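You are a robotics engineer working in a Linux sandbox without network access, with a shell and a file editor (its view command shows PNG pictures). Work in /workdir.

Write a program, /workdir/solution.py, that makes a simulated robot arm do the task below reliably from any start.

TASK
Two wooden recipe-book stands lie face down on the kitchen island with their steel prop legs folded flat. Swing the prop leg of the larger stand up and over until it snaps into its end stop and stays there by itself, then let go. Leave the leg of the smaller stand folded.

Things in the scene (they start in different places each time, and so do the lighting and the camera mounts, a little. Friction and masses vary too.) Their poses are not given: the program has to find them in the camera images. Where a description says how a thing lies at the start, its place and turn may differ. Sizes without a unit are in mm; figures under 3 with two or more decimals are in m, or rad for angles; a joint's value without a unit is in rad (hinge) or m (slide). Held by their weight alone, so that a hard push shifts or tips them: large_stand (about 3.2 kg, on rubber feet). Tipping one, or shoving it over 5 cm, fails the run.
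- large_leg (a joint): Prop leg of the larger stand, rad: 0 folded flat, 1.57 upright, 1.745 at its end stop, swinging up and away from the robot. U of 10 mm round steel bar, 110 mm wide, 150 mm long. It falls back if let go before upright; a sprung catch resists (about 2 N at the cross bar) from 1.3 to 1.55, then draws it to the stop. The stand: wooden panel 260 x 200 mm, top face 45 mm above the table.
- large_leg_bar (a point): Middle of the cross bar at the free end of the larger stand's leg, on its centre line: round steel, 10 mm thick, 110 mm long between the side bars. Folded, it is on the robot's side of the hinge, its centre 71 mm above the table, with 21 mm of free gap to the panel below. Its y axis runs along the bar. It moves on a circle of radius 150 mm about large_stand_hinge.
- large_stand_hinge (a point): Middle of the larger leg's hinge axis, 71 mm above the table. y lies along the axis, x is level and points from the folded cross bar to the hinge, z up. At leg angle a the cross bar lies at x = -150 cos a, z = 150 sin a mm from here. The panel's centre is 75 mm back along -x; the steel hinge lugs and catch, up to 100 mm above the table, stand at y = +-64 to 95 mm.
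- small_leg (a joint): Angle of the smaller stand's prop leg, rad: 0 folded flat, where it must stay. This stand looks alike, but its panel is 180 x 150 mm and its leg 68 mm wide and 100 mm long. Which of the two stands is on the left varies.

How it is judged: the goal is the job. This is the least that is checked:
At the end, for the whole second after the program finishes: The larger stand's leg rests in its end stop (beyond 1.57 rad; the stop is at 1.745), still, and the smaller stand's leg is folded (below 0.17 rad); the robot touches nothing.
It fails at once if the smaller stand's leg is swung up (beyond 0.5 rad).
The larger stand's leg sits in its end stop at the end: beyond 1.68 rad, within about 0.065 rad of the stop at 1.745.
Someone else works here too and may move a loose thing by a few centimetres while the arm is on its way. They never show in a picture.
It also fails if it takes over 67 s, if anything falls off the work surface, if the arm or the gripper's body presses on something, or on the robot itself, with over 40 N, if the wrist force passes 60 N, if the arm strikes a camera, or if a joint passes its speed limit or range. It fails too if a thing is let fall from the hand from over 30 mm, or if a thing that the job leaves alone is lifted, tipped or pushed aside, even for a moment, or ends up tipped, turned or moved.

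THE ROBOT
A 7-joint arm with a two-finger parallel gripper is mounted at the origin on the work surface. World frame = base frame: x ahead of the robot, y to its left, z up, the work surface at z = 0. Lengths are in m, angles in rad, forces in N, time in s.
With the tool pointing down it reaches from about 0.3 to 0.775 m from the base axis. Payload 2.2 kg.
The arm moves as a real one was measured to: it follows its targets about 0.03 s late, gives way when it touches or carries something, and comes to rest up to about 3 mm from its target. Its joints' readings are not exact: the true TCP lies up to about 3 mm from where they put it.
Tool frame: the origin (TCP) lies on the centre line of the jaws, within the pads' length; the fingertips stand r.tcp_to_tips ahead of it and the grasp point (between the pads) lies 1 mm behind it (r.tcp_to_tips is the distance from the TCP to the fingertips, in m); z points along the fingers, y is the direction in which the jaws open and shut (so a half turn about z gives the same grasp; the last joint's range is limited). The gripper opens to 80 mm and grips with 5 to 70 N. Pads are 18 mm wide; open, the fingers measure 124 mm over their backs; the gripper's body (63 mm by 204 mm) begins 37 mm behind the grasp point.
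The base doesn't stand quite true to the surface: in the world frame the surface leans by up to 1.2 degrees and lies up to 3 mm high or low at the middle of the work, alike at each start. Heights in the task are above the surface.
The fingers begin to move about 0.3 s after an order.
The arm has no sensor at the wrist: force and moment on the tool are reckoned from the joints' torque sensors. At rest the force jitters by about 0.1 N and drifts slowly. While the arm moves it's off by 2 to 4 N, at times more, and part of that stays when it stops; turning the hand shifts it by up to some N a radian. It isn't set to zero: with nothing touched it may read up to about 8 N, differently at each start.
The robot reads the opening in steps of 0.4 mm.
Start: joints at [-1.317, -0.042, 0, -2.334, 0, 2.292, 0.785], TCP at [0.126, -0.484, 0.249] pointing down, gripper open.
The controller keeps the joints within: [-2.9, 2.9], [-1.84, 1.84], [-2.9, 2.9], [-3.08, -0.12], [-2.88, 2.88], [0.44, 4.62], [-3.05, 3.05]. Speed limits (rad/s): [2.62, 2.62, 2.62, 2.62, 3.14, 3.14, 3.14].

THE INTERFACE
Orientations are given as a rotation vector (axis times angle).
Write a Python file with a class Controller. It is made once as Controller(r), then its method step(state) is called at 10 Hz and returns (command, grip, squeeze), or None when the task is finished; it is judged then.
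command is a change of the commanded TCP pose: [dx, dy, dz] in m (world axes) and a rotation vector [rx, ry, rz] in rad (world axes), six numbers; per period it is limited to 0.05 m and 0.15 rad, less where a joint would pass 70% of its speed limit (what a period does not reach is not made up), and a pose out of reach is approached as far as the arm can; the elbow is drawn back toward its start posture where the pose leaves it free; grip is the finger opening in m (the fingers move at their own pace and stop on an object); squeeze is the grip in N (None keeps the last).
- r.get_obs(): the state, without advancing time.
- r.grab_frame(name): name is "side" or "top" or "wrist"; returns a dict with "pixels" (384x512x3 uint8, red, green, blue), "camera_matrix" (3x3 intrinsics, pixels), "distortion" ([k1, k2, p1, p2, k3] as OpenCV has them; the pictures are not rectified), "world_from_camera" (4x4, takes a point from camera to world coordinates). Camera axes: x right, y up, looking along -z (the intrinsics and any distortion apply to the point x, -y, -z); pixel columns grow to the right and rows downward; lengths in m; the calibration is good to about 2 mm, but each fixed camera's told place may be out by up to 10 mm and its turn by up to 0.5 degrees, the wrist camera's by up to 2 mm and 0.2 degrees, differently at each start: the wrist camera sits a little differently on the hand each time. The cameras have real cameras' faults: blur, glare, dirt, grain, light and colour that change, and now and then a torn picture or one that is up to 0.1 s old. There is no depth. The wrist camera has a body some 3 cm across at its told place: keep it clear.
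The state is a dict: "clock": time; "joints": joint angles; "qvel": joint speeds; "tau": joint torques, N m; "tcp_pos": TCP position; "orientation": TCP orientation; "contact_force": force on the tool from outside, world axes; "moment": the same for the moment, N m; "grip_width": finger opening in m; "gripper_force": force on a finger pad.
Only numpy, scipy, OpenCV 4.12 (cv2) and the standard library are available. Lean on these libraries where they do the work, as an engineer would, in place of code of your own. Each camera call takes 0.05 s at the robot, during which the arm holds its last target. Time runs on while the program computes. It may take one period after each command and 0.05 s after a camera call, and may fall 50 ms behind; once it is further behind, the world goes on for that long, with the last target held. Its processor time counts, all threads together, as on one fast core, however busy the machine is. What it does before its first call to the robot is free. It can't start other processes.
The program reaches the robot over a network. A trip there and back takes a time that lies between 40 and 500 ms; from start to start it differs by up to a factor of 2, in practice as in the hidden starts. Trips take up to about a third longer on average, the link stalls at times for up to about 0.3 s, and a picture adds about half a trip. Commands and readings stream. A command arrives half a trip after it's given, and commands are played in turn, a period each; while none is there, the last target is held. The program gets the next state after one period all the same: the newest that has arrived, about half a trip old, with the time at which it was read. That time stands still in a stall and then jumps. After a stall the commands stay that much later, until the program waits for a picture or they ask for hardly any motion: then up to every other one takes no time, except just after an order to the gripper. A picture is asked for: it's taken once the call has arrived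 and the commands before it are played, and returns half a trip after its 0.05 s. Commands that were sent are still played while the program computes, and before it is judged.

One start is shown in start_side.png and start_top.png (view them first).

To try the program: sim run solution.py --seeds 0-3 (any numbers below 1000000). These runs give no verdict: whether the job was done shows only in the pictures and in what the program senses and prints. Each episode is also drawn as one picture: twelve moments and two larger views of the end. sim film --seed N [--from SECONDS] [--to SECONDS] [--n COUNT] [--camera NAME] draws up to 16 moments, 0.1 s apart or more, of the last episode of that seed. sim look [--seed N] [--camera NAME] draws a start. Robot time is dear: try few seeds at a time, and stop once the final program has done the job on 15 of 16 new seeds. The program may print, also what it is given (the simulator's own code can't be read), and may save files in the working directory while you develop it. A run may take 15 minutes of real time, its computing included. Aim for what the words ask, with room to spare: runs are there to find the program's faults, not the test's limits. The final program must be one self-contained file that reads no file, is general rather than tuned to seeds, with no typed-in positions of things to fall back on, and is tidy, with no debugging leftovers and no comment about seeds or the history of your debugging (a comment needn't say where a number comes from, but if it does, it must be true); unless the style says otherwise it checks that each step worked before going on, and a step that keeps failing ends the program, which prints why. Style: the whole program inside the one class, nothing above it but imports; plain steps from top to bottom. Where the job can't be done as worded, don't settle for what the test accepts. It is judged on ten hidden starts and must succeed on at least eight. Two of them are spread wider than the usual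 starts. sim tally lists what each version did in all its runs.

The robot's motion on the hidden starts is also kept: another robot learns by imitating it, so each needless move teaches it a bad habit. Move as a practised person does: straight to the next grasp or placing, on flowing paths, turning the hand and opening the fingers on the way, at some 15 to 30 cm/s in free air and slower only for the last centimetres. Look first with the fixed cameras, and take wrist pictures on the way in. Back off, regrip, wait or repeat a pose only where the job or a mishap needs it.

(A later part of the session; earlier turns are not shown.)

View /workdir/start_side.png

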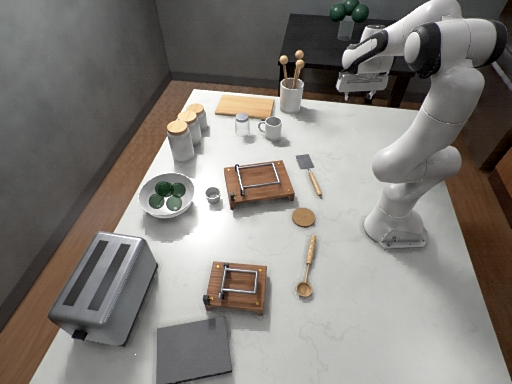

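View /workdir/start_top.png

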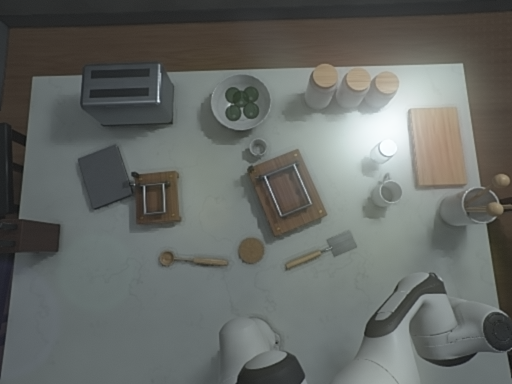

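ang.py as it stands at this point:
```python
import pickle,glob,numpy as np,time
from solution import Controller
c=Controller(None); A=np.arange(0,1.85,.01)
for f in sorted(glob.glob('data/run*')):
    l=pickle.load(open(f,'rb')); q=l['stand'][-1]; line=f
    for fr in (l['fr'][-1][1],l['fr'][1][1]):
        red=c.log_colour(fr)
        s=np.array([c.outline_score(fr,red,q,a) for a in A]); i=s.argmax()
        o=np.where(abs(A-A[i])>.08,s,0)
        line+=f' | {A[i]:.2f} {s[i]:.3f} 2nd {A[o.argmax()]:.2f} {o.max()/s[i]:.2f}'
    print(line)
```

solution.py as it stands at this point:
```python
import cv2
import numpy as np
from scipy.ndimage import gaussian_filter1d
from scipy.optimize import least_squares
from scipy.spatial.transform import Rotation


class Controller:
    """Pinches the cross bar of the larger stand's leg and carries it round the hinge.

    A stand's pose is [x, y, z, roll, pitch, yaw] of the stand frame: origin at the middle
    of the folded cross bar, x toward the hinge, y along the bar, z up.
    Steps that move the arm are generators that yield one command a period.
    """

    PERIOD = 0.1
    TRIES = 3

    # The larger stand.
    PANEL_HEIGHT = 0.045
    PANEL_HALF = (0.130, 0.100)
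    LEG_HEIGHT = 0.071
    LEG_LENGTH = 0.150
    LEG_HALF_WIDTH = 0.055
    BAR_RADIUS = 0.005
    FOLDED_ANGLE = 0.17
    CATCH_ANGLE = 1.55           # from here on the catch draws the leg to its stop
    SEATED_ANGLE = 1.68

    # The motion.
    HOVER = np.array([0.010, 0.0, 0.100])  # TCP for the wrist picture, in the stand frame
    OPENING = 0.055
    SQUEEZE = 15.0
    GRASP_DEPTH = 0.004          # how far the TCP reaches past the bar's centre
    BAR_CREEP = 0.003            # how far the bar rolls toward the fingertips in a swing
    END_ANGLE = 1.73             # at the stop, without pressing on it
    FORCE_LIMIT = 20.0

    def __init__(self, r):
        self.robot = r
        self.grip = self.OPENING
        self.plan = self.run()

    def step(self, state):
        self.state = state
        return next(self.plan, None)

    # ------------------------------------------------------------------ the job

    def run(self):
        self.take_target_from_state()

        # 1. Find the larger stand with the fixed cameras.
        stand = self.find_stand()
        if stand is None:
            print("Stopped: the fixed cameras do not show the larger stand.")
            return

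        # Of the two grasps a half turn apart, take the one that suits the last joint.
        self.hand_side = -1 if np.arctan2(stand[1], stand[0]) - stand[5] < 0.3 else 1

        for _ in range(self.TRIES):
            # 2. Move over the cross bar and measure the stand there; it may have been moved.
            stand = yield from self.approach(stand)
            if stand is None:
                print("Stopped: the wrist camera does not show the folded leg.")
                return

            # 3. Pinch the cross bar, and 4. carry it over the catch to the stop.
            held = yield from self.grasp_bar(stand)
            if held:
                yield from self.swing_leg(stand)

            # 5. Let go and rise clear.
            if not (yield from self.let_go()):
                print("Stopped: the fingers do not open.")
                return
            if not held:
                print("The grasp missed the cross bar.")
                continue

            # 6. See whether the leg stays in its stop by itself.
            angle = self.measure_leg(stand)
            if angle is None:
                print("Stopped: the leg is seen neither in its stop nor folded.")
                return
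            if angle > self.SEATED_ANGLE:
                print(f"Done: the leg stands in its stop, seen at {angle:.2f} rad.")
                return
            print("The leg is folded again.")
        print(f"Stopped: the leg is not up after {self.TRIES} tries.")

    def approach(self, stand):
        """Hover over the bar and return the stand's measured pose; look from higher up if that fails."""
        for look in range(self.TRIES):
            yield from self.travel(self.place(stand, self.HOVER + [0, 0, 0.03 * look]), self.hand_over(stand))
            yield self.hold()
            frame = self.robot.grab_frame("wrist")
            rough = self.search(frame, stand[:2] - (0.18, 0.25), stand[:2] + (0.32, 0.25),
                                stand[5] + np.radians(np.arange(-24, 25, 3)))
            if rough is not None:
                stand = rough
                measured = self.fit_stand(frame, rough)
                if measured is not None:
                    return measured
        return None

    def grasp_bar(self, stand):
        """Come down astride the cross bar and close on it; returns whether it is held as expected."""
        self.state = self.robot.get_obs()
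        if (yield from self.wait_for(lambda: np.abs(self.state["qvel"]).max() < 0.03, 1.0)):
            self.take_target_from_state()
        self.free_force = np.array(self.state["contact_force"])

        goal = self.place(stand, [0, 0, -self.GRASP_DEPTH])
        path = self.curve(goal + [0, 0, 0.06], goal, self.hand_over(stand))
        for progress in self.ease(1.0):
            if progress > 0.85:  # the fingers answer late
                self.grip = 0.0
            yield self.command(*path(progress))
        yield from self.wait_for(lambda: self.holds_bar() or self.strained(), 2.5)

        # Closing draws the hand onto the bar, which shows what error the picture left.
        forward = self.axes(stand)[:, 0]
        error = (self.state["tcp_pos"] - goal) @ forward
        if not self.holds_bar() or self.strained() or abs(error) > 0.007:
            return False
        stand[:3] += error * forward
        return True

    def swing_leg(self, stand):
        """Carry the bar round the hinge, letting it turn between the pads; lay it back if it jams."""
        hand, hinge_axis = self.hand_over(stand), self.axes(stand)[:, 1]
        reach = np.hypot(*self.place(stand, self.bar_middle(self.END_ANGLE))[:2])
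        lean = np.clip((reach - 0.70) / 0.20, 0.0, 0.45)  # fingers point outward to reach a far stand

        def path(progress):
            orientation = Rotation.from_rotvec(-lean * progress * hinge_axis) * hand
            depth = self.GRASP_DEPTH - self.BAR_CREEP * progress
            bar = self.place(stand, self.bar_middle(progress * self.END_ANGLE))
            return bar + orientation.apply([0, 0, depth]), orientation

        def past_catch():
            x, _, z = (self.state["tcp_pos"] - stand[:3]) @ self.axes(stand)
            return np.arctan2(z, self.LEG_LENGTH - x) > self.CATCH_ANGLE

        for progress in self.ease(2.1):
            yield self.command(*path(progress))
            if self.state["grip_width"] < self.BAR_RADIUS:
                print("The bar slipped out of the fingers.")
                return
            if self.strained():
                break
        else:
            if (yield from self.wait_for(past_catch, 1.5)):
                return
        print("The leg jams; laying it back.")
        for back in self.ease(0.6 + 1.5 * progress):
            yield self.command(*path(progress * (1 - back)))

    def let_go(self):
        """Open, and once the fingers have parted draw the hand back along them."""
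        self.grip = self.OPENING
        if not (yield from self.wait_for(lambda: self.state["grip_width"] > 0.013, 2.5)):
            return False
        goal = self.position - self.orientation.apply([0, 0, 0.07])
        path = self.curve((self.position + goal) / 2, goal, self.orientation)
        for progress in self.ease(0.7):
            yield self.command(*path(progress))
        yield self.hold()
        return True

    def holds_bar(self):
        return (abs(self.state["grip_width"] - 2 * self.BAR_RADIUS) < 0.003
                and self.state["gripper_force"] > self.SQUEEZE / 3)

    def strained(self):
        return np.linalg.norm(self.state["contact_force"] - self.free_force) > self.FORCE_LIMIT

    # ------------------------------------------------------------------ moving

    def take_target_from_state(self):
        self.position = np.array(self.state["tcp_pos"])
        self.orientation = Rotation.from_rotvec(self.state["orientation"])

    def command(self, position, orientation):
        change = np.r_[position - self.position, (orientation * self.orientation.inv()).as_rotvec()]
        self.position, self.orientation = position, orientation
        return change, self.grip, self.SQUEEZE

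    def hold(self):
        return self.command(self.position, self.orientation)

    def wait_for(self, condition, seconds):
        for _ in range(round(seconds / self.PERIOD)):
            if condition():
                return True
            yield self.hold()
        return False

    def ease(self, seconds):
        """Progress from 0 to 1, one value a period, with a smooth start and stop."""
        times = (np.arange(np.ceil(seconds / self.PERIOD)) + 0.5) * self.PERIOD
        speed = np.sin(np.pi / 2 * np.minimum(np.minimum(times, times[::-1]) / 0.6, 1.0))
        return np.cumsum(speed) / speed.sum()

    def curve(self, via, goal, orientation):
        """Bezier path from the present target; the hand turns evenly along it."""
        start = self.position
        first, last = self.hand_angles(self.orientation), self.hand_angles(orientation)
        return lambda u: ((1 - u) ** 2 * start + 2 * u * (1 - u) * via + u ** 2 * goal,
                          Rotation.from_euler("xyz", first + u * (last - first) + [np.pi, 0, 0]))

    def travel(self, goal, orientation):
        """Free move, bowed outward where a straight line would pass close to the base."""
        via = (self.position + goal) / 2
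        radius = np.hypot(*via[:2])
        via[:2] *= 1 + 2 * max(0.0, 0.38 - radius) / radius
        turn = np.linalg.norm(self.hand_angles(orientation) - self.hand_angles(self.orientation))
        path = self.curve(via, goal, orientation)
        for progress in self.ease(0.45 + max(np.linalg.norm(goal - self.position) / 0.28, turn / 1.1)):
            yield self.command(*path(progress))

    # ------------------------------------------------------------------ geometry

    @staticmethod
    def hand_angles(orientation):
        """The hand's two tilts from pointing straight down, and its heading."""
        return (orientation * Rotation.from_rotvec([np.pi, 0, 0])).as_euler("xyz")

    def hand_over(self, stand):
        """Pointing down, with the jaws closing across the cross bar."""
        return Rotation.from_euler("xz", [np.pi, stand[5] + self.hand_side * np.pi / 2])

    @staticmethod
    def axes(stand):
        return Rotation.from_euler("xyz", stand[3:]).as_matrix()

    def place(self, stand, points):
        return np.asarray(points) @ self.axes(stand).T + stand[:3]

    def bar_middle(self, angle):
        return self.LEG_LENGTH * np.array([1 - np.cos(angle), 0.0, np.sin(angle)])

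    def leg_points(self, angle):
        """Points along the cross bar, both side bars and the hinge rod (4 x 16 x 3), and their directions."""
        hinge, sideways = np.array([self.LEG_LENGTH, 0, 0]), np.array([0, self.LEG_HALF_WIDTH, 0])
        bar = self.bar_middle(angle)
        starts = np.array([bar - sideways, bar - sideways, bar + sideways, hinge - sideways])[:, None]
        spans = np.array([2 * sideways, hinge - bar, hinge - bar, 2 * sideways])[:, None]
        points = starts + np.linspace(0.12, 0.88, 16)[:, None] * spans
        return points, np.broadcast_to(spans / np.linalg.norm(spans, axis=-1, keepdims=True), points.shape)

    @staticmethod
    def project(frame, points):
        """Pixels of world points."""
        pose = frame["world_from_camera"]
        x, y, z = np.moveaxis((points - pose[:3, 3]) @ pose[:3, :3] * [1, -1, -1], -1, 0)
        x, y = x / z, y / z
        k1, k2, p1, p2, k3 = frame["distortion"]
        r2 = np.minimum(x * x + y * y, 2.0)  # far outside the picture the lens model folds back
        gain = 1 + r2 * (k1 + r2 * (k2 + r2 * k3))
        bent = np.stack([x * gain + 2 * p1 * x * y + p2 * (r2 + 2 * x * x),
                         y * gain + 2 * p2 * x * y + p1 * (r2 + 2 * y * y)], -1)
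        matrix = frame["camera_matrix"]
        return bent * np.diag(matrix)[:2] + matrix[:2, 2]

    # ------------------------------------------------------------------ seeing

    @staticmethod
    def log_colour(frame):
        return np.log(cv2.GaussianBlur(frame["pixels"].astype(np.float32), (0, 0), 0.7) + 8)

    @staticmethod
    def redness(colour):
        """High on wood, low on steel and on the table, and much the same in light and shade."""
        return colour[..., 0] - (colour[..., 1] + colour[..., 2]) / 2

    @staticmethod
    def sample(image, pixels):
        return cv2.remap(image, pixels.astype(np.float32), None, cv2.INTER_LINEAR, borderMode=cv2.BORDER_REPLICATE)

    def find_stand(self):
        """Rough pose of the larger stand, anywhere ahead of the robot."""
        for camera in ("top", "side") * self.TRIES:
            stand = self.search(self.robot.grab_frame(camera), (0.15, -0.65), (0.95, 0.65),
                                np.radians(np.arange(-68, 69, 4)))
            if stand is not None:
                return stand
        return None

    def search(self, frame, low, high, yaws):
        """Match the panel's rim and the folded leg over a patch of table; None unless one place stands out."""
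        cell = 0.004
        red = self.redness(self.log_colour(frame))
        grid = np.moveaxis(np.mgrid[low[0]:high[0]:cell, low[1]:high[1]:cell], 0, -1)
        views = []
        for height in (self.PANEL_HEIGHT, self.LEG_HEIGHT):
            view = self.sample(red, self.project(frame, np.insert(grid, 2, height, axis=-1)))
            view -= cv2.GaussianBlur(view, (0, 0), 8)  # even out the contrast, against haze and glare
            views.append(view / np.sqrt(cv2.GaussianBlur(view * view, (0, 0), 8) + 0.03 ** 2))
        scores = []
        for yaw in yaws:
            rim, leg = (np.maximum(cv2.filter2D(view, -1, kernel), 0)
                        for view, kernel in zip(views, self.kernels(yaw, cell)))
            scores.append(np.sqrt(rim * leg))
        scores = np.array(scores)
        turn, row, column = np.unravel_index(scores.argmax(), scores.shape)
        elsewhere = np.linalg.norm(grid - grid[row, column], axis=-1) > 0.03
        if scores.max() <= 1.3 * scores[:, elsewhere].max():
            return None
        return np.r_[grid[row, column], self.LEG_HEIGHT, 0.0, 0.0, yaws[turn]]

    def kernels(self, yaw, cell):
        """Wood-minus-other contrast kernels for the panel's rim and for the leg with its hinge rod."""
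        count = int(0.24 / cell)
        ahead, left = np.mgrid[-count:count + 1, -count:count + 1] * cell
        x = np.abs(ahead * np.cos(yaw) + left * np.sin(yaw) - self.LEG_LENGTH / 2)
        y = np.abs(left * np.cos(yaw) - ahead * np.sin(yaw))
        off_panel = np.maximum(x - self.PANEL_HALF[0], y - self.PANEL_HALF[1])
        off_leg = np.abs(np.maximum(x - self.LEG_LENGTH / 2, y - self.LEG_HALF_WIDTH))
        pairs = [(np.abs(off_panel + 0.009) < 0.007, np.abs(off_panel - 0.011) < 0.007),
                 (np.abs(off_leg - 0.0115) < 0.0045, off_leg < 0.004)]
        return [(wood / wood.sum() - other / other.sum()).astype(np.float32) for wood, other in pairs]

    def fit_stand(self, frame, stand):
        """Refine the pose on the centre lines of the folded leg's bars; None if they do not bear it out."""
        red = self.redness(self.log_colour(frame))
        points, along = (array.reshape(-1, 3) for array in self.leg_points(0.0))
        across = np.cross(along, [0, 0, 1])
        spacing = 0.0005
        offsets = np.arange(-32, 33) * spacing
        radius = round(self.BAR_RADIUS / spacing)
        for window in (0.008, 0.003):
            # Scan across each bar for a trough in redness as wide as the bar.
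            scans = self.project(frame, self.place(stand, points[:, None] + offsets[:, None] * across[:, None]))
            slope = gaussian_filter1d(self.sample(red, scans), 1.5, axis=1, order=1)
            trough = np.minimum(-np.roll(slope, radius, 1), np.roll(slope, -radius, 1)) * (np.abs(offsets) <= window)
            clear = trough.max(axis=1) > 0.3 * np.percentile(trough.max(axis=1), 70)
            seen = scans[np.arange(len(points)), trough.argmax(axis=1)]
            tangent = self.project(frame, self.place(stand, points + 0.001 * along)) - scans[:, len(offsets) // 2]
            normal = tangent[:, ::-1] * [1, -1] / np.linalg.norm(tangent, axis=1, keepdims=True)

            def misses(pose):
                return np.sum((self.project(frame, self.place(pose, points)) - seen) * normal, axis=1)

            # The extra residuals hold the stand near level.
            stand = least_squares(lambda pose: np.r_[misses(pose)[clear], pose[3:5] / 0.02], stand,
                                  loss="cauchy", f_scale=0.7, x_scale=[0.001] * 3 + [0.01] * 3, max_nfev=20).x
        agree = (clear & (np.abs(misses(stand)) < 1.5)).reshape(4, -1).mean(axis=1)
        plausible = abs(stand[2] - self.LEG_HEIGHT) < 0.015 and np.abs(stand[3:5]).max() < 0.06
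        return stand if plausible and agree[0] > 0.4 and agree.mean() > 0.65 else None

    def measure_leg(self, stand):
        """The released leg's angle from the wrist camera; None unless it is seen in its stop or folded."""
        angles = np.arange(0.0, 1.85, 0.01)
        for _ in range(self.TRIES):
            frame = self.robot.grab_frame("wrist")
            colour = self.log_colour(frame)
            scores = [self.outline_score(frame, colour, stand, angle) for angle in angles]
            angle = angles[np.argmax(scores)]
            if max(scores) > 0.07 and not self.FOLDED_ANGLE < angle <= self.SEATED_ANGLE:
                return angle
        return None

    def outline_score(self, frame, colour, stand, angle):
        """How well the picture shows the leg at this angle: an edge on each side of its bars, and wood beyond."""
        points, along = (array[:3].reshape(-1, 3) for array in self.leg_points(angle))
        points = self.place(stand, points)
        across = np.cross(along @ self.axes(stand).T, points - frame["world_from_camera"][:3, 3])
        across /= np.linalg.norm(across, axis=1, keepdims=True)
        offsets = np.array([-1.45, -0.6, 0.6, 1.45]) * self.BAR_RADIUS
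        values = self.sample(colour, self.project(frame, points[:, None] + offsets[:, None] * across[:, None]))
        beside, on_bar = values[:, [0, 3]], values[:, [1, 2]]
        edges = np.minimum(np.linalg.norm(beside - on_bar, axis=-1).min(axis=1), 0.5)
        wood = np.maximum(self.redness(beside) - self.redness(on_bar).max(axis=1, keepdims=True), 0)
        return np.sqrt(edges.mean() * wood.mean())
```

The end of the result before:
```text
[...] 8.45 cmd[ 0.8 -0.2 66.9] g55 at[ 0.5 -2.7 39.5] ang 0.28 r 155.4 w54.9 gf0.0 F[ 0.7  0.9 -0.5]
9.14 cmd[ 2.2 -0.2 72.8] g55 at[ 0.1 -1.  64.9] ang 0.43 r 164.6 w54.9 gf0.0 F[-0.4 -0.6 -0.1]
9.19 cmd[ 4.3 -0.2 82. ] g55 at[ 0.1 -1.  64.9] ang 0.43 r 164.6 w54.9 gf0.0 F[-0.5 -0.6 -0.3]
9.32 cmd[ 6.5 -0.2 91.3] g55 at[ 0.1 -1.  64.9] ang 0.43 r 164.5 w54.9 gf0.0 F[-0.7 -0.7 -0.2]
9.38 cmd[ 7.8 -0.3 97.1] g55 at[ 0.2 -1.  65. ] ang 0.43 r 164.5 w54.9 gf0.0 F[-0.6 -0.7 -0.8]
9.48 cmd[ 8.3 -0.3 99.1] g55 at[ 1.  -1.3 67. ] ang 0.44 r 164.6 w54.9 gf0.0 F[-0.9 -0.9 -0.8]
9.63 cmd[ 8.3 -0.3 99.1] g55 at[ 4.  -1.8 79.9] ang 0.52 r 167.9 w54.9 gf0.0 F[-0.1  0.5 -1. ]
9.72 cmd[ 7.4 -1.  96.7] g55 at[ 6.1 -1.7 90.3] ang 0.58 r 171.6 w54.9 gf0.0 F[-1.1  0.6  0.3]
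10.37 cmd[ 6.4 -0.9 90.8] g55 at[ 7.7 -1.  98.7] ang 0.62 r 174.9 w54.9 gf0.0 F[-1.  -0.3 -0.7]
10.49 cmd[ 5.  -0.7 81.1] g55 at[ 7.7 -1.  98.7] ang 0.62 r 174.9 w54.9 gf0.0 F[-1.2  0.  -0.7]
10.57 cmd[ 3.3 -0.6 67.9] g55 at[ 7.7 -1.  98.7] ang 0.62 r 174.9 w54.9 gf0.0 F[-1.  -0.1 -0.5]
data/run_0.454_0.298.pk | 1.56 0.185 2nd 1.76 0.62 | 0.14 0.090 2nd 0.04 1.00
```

```bash
cd /workdir; python3 - <<'E'
s=open('solution.py').read()
s=s.replace('''        for back in self.ease(0.6 + 1.5 * progress):
            yield self.command(*path(progress * (1 - back)))
''','''        almost_flat = min(progress, 0.025)  # the bar has crept in the pads and lands early
        for back in self.ease(0.6 + 1.5 * progress):
            yield self.command(*path(progress + back * (almost_flat - progress)))
''')
s=s.replace("abs(error) > 0.007","abs(error) > 0.006")
s=s.replace('''            scores = [self.outline_score(frame, colour, stand, angle) for angle in angles]
            angle = angles[np.argmax(scores)]
''','''            scores = [self.outline_score(frame, colour, stand, angle) for angle in angles]
            angle = angles[np.argmax(scores)]
''')
s=s.replace("edges = np.minimum(np.linalg.norm(beside - on_bar, axis=-1).min(axis=1), 0.5)","edges = np.minimum(np.linalg.norm(beside - on_bar, axis=-1).min(axis=1), 0.5).reshape(3, -1)")
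s=s.replace("return np.sqrt(edges.mean() * wood.mean())","return edges[0].mean() * np.sqrt(wood.mean())")
s=s.replace("an edge on each side of its bars, and wood beyond","both edges of the cross bar, and wood beside the U")
open('solution.py','w').write(s)
E
python3 ang.py
```

```text
data/run_0.334_-0.362.pk | 1.75 0.165 2nd 1.61 0.42 | 0.00 0.338 2nd 0.70 0.16
data/run_0.354_-0.290.pk | 1.76 0.217 2nd 1.65 0.34 | 0.02 0.363 2nd 0.25 0.49
data/run_0.410_0.142.pk | 1.74 0.147 2nd 0.59 0.12 | 0.00 0.279 2nd 0.09 0.48
data/run_0.414_-0.222.pk | 1.74 0.102 2nd 1.82 0.54 | 0.11 0.173 2nd 0.00 0.97
data/run_0.438_0.286.pk | 1.73 0.122 2nd 0.56 0.15 | 0.00 0.128 2nd 0.32 0.81
data/run_0.454_0.298.pk | 1.76 0.111 2nd 1.58 0.97 | 0.03 0.082 2nd 0.13 0.73
data/run_0.470_0.154.pk | 1.73 0.164 2nd 0.70 0.19 | 0.00 0.272 2nd 0.09 0.68
data/run_0.474_0.274.pk | 1.73 0.129 2nd 1.82 0.06 | 0.01 0.267 2nd 0.37 0.26
data/run_0.498_-0.234.pk | 1.74 0.141 2nd 1.52 0.32 | 0.01 0.274 2nd 0.10 0.46
data/run_0.506_-0.210.pk | 1.75 0.166 2nd 1.67 0.47 | 0.00 0.297 2nd 0.10 0.64
data/run_0.506_0.302.pk | 1.74 0.188 2nd 1.82 0.06 | 0.01 0.348 2nd 0.10 0.23
```

```bash
cd /workdir; python3 - <<'E'
s=open('solution.py').read()
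s=s.replace(", 0.5).reshape(3, -1)",", 0.5)")
s=s.replace("return edges[0].mean() * np.sqrt(wood.mean())","return np.sqrt(edges.mean() * wood.mean())")
s=s.replace("both edges of the cross bar, and wood beside the U","edges on both sides of its bars, wood beyond")
old=s[s.index("        angles = np.arange(0.0, 1.85"):s.index("    def outline_score")]
s=s.replace(old,'''        angles = np.arange(0.0, 1.85, 0.01)
        sideways = np.r_[self.axes(stand)[:, 1], 0, 0, 0]
        for look in range(self.TRIES):
            frame = self.robot.grab_frame("wrist")
            colour = self.log_colour(frame)
            shifts = 0.005 * np.arange(-3 * look, 3 * look + 1)  # further looks allow for a shifted stand
            scores = [max(self.outline_score(frame, colour, stand + shift * sideways, angle) for shift in shifts)
                      for angle in angles]
            angle = angles[np.argmax(scores)]
            if max(scores) > 0.07 and not self.FOLDED_ANGLE < angle <= self.SEATED_ANGLE:
                return angle
        return None

''')
open('solution.py','w').write(s)
E
python3 - <<'E'
import pickle,glob
from solution import Controller
for f in sorted(glob.glob('data/run*')):
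    l=pickle.load(open(f,'rb'))
    class R:
        n=0
        def grab_frame(s,n): s.n+=1; return l['fr'][-1][1]
    r=R(); print(f,Controller(r).measure_leg(l['stand'][-1]),r.n)
E
mkdir -p old; mv data/run* old/; cat solution.py devtail.py > dev.py; sim run dev.py --seeds 200-203 | grep -v drawn
```

```text
data/run_0.334_-0.362.pk 1.75 1
data/run_0.354_-0.290.pk 1.76 1
data/run_0.410_0.142.pk 1.74 1
data/run_0.414_-0.222.pk 1.74 1
data/run_0.438_0.286.pk 1.76 1
data/run_0.454_0.298.pk 1.76 2
data/run_0.470_0.154.pk 1.73 1
data/run_0.474_0.274.pk 1.73 1
data/run_0.498_-0.234.pk 1.75 1
data/run_0.506_-0.210.pk 1.75 1
data/run_0.506_0.302.pk 1.76 1
seed 200: ran (12.98 s, 0.35 s of it while the program computed)
  peaks (forces smoothed over 0.04 s; joint_speed as a share of its limit): {'wrist_N': 4.75, 'joint_speed': 0.23}
  printed:
    fixed [ 0.522   0.23    0.071   0.      0.     -0.4189] 1
    wrist [ 0.5274  0.2398  0.072   0.0118 -0.013  -0.4158] shift [0.0054 0.0098 0.0031] 2 side 1
    grasp True [-0.0003  0.0001] 0.00948
    Done: the leg stands in its stop, seen at 1.75 rad.
    q4max q7 -1.5 -0.11 0.79
    log 0.522_0.230
seed 201: ran (14.0 s, 0.35 s of it while the program computed)
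  peaks (forces smoothed over 0.04 s; joint_speed as a share of its limit): {'wrist_N': 6.95, 'joint_speed': 0.25}
  printed:
    fixed [ 0.502   0.218   0.071   0.      0.     -0.0698] 1
    wrist [ 0.5012  0.2168  0.0757  0.0172  0.0031 -0.0671] shift [-0.0008 -0.0012  0.0027] 2 side 1
    grasp True [-0.0014  0.0001] 0.00948
    Done: the leg stands in its stop, seen at 1.73 rad.
    q4max q7 -1.53 -0.41 0.79
    log 0.502_0.218
seed 202: ran (13.57 s, 0.37 s of it while the program computed)
  peaks (forces smoothed over 0.04 s; joint_speed as a share of its limit): {'wrist_N': 6.12, 'joint_speed': 0.28}
  printed:
    fixed [0.47   0.234  0.071  0.     0.     0.2094] 1
    wrist [ 0.4653  0.2369  0.0733 -0.0168 -0.012   0.2481] shift [-0.0047  0.0029  0.0386] 2 side -1
    grasp True [-0. -0.] 0.00948
    Done: the leg stands in its stop, seen at 1.75 rad.
    q4max q7 -1.57 0.79 2.77
    log 0.470_0.234
seed 203: ran (13.88 s, 0.35 s of it while the program computed)
  peaks (forces smoothed over 0.04 s; joint_speed as a share of its limit): {'wrist_N': 6.41, 'joint_speed': 0.26}
  printed:
    fixed [ 0.402   0.29    0.071   0.      0.     -0.2094] 1
    wrist [ 0.4069  0.2759  0.0698  0.0063 -0.0098 -0.1939] shift [ 0.0049 -0.0141  0.0156] 2 side 1
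    grasp True [-0.0004  0.0001] 0.01106
    Done: the leg stands in its stop, seen at 1.74 rad.
    q4max q7 -1.89 -0.18 0.79
    log 0.402_0.290
4 run
```

```bash
cd /workdir; sed -i 's/- stand\[5\] < 0.3 else 1/- stand[5] < 0.15 else 1/' solution.py; sed -n 45,175p solution.py; awk 'length>120' solution.py; sim run solution.py --seeds 300-307
```

```text
        self.state = state
        return next(self.plan, None)

    # ------------------------------------------------------------------ the job

    def run(self):
        self.take_target_from_state()

        # 1. Find the larger stand with the fixed cameras.
        stand = self.find_stand()
        if stand is None:
            print("Stopped: the fixed cameras do not show the larger stand.")
            return

        # Of the two grasps a half turn apart, take the one that suits the last joint.
        self.hand_side = -1 if np.arctan2(stand[1], stand[0]) - stand[5] < 0.15 else 1

        for _ in range(self.TRIES):
            # 2. Move over the cross bar and measure the stand there; it may have been moved.
            stand = yield from self.approach(stand)
            if stand is None:
                print("Stopped: the wrist camera does not show the folded leg.")
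                return

            # 3. Pinch the cross bar, and 4. carry it over the catch to the stop.
            held = yield from self.grasp_bar(stand)
            if held:
                yield from self.swing_leg(stand)

            # 5. Let go and rise clear.
            if not (yield from self.let_go()):
                print("Stopped: the fingers do not open.")
                return
            if not held:
                print("The grasp missed the cross bar.")
                continue

            # 6. See whether the leg stays in its stop by itself.
            angle = self.measure_leg(stand)
            if angle is None:
                print("Stopped: the leg is seen neither in its stop nor folded.")
                return
            if angle > self.SEATED_ANGLE:
                print(f"Done: the leg stands in its stop, seen at {angle:.2f} rad.")
                return
            print("The leg is folded again.")
        print(f"Stopped: the leg is not up after {self.TRIES} tries.")

    def approach(self, stand):
        """Hover over the bar and return the stand's measured pose; look from higher up if that fails."""
        for look in range(self.TRIES):
            yield from self.travel(self.place(stand, self.HOVER + [0, 0, 0.03 * look]), self.hand_over(stand))
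            yield self.hold()
            frame = self.robot.grab_frame("wrist")
            rough = self.search(frame, stand[:2] - (0.18, 0.25), stand[:2] + (0.32, 0.25),
                                stand[5] + np.radians(np.arange(-24, 25, 3)))
            if rough is not None:
                stand = rough
                measured = self.fit_stand(frame, rough)
                if measured is not None:
                    return measured
        return None

    def grasp_bar(self, stand):
        """Come down astride the cross bar and close on it; returns whether it is held as expected."""
        self.state = self.robot.get_obs()
        if (yield from self.wait_for(lambda: np.abs(self.state["qvel"]).max() < 0.03, 1.0)):
            self.take_target_from_state()
        self.free_force = np.array(self.state["contact_force"])

        goal = self.place(stand, [0, 0, -self.GRASP_DEPTH])
        path = self.curve(goal + [0, 0, 0.06], goal, self.hand_over(stand))
        for progress in self.ease(1.0):
            if progress > 0.85:  # the fingers answer late
                self.grip = 0.0
            yield self.command(*path(progress))
        yield from self.wait_for(lambda: self.holds_bar() or self.strained(), 2.5)

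        # Closing draws the hand onto the bar, which shows what error the picture left.
        forward = self.axes(stand)[:, 0]
        error = (self.state["tcp_pos"] - goal) @ forward
        if not self.holds_bar() or self.strained() or abs(error) > 0.006:
            return False
        stand[:3] += error * forward
        return True

    def swing_leg(self, stand):
        """Carry the bar round the hinge, letting it turn between the pads; lay it back if it jams."""
        hand, hinge_axis = self.hand_over(stand), self.axes(stand)[:, 1]
        reach = np.hypot(*self.place(stand, self.bar_middle(self.END_ANGLE))[:2])
        lean = np.clip((reach - 0.70) / 0.20, 0.0, 0.45)  # fingers point outward to reach a far stand

        def path(progress):
            orientation = Rotation.from_rotvec(-lean * progress * hinge_axis) * hand
            depth = self.GRASP_DEPTH - self.BAR_CREEP * progress
            bar = self.place(stand, self.bar_middle(progress * self.END_ANGLE))
            return bar + orientation.apply([0, 0, depth]), orientation

        def past_catch():
            x, _, z = (self.state["tcp_pos"] - stand[:3]) @ self.axes(stand)
            return np.arctan2(z, self.LEG_LENGTH - x) > self.CATCH_ANGLE

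        for progress in self.ease(2.1):
            yield self.command(*path(progress))
            if self.state["grip_width"] < self.BAR_RADIUS:
                print("The bar slipped out of the fingers.")
                return
            if self.strained():
                break
        else:
            if (yield from self.wait_for(past_catch, 1.5)):
                return
        print("The leg jams; laying it back.")
        almost_flat = min(progress, 0.025)  # the bar has crept in the pads and lands early
        for back in self.ease(0.6 + 1.5 * progress):
            yield self.command(*path(progress + back * (almost_flat - progress)))

    def let_go(self):
        """Open, and once the fingers have parted draw the hand back along them."""
        self.grip = self.OPENING
        if not (yield from self.wait_for(lambda: self.state["grip_width"] > 0.013, 2.5)):
            return False
        goal = self.position - self.orientation.apply([0, 0, 0.07])
        path = self.curve((self.position + goal) / 2, goal, self.orientation)
        for progress in self.ease(0.7):
            yield self.command(*path(progress))
        yield self.hold()
        return True

    def holds_bar(self):
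        return (abs(self.state["grip_width"] - 2 * self.BAR_RADIUS) < 0.003
seed 300: ran (11.32 s, 0.23 s of it while the program computed)
  peaks (forces smoothed over 0.04 s; joint_speed as a share of its limit): {'wrist_N': 9.4, 'joint_speed': 0.26}
  printed:
    Done: the leg stands in its stop, seen at 1.78 rad.
seed 301: ran (11.45 s, 0.23 s of it while the program computed)
  peaks (forces smoothed over 0.04 s; joint_speed as a share of its limit): {'wrist_N': 5.6, 'joint_speed': 0.25}
  printed:
    Done: the leg stands in its stop, seen at 1.75 rad.
seed 302: ran (12.15 s, 0.22 s of it while the program computed)
  peaks (forces smoothed over 0.04 s; joint_speed as a share of its limit): {'wrist_N': 4.2, 'joint_speed': 0.22}
  printed:
    Done: the leg stands in its stop, seen at 1.75 rad.
seed 303: ran (11.92 s, 0.24 s of it while the program computed)
  peaks (forces smoothed over 0.04 s; joint_speed as a share of its limit): {'wrist_N': 4.93, 'joint_speed': 0.23}
  printed:
    Done: the leg stands in its stop, seen at 1.71 rad.
seed 304: ran (12.89 s, 0.18 s of it while the program computed)
  peaks (forces smoothed over 0.04 s; joint_speed as a share of its limit): {'wrist_N': 5.87, 'joint_speed': 0.3}
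  printed:
    Done: the leg stands in its stop, seen at 1.75 rad.
seed 305: ran (11.32 s, 0.27 s of it while the program computed)
  peaks (forces smoothed over 0.04 s; joint_speed as a share of its limit): {'wrist_N': 4.74, 'joint_speed': 0.25}
  printed:
    Done: the leg stands in its stop, seen at 1.74 rad.
seed 306: ran (11.32 s, 0.29 s of it while the program computed)
  peaks (forces smoothed over 0.04 s; joint_speed as a share of its limit): {'wrist_N': 5.69, 'joint_speed': 0.31}
  printed:
    Done: the leg stands in its stop, seen at 1.75 rad.
seed 307: ran (12.41 s, 0.27 s of it while the program computed)
  peaks (forces smoothed over 0.04 s; joint_speed as a share of its limit): {'wrist_N': 6.68, 'joint_speed': 0.3}
  printed:
    Done: the leg stands in its stop, seen at 1.73 rad.
seed 300 drawn, picture: /workdir/pics/film_29_300.png
seed 301 drawn, picture: /workdir/pics/film_29_301.png
seed 302 drawn, picture: /workdir/pics/film_29_302.png
seed 303 drawn, picture: /workdir/pics/film_29_303.png
seed 304 drawn, picture: /workdir/pics/film_29_304.png
seed 305 drawn, picture: /workdir/pics/film_29_305.png
seed 306 drawn, picture: /workdir/pics/film_29_306.png
seed 307 drawn, picture: /workdir/pics/film_29_307.png
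8 run
```

```bash
cd /workdir; sim run solution.py --seeds 308-315 | grep -v drawn; sim tally; python3 -c "
import cv2,numpy as np,glob
ims=[]
for s in range(300,316):
    im=cv2.imread(sorted(glob.glob(f'pics/film_*_{s}.png'))[-1]); e=cv2.resize(im[675:],None,fx=.5,fy=.5,interpolation=cv2.INTER_AREA); cv2.putText(e,str(s),(5,215),0,.6,(0,0,255),2); ims.append(e)
ims+=[ims[0]*0]*2
cv2.imwrite('m.png',np.vstack([np.hstack(ims[i:i+3]) for i in range(0,18,3)]))"
```

View /workdir/m.png

```text
seed 308: ran (10.37 s, 0.19 s of it while the program computed)
  peaks (forces smoothed over 0.04 s; joint_speed as a share of its limit): {'wrist_N': 6.17, 'joint_speed': 0.27}
  printed:
    Done: the leg stands in its stop, seen at 1.76 rad.
seed 309: ran (12.45 s, 0.18 s of it while the program computed)
  peaks (forces smoothed over 0.04 s; joint_speed as a share of its limit): {'wrist_N': 5.31, 'joint_speed': 0.27}
  printed:
    Done: the leg stands in its stop, seen at 1.76 rad.
seed 310: ran (13.28 s, 0.19 s of it while the program computed)
  peaks (forces smoothed over 0.04 s; joint_speed as a share of its limit): {'wrist_N': 5.58, 'joint_speed': 0.23}
  printed:
    Done: the leg stands in its stop, seen at 1.74 rad.
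seed 311: ran (14.35 s, 0.19 s of it while the program computed)
  peaks (forces smoothed over 0.04 s; joint_speed as a share of its limit): {'wrist_N': 4.35, 'joint_speed': 0.27}
  printed:
    Done: the leg stands in its stop, seen at 1.73 rad.
seed 312: ran (12.7 s, 0.21 s of it while the program computed)
  peaks (forces smoothed over 0.04 s; joint_speed as a share of its limit): {'wrist_N': 5.59, 'joint_speed': 0.22}
  printed:
    Done: the leg stands in its stop, seen at 1.77 rad.
seed 313: ran (12.85 s, 0.29 s of it while the program computed)
  peaks (forces smoothed over 0.04 s; joint_speed as a share of its limit): {'wrist_N': 6.27, 'joint_speed': 0.21}
  printed:
    Done: the leg stands in its stop, seen at 1.74 rad.
seed 314: ran (11.04 s, 0.23 s of it while the program computed)
  peaks (forces smoothed over 0.04 s; joint_speed as a share of its limit): {'wrist_N': 4.44, 'joint_speed': 0.34}
  printed:
    Done: the leg stands in its stop, seen at 1.77 rad.
seed 315: ran (12.14 s, 0.21 s of it while the program computed)
  peaks (forces smoothed over 0.04 s; joint_speed as a share of its limit): {'wrist_N': 6.54, 'joint_speed': 0.25}
  printed:
    Done: the leg stands in its stop, seen at 1.74 rad.
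8 run
version 1, cap.py: 2 runs, on seeds 0-1; peak wrist force 0 N, highest fall 0 mm, largest shift of a thing to be left alone 0 mm
version 2, hov.py: 4 runs, on seeds 0-3; peak wrist force 3 N, highest fall 0 mm, largest shift of a thing to be left alone 0 mm
version 3, dev.py: 2 runs, on seeds 0-1; peak wrist force 11 N, highest fall 0 mm, largest shift of a thing to be left alone 0 mm
version 4, dev.py: 6 runs, on seeds 4-9; peak wrist force 8 N, highest fall 0 mm, largest shift of a thing to be left alone 0 mm
version 5, dev2.py: 3 runs, on seeds 115-116,131; peak wrist force 18 N, highest fall 0 mm, largest shift of a thing to be left alone 0 mm
version 6, dev.py: 4 runs, on seeds 200-203; peak wrist force 7 N, highest fall 0 mm, largest shift of a thing to be left alone 0 mm
version 7, solution.py as it stands: 16 runs, on seeds 300-315; peak wrist force 9 N, highest fall 0 mm, largest shift of a thing to be left alone 0 mm
```

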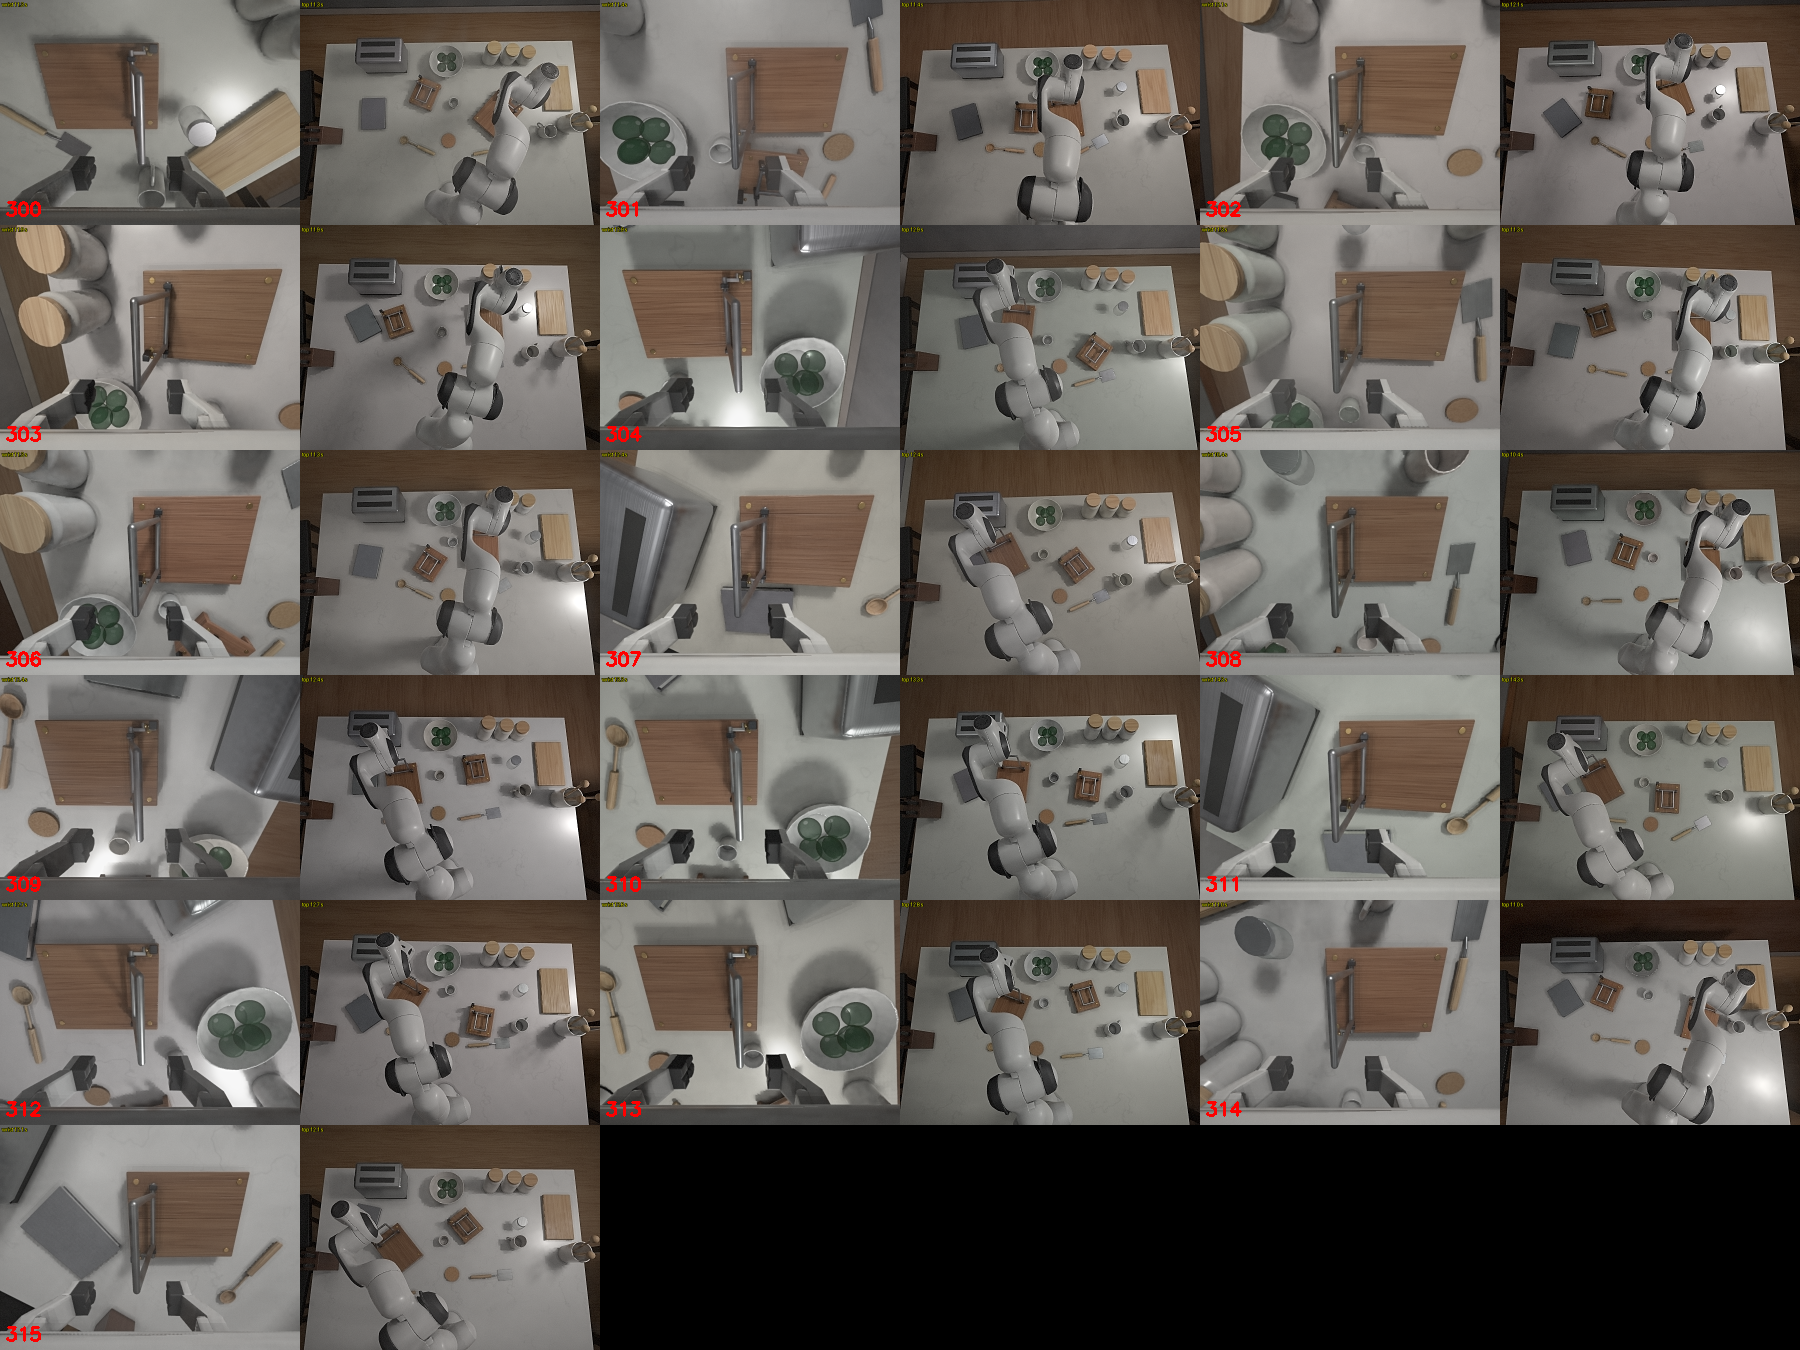

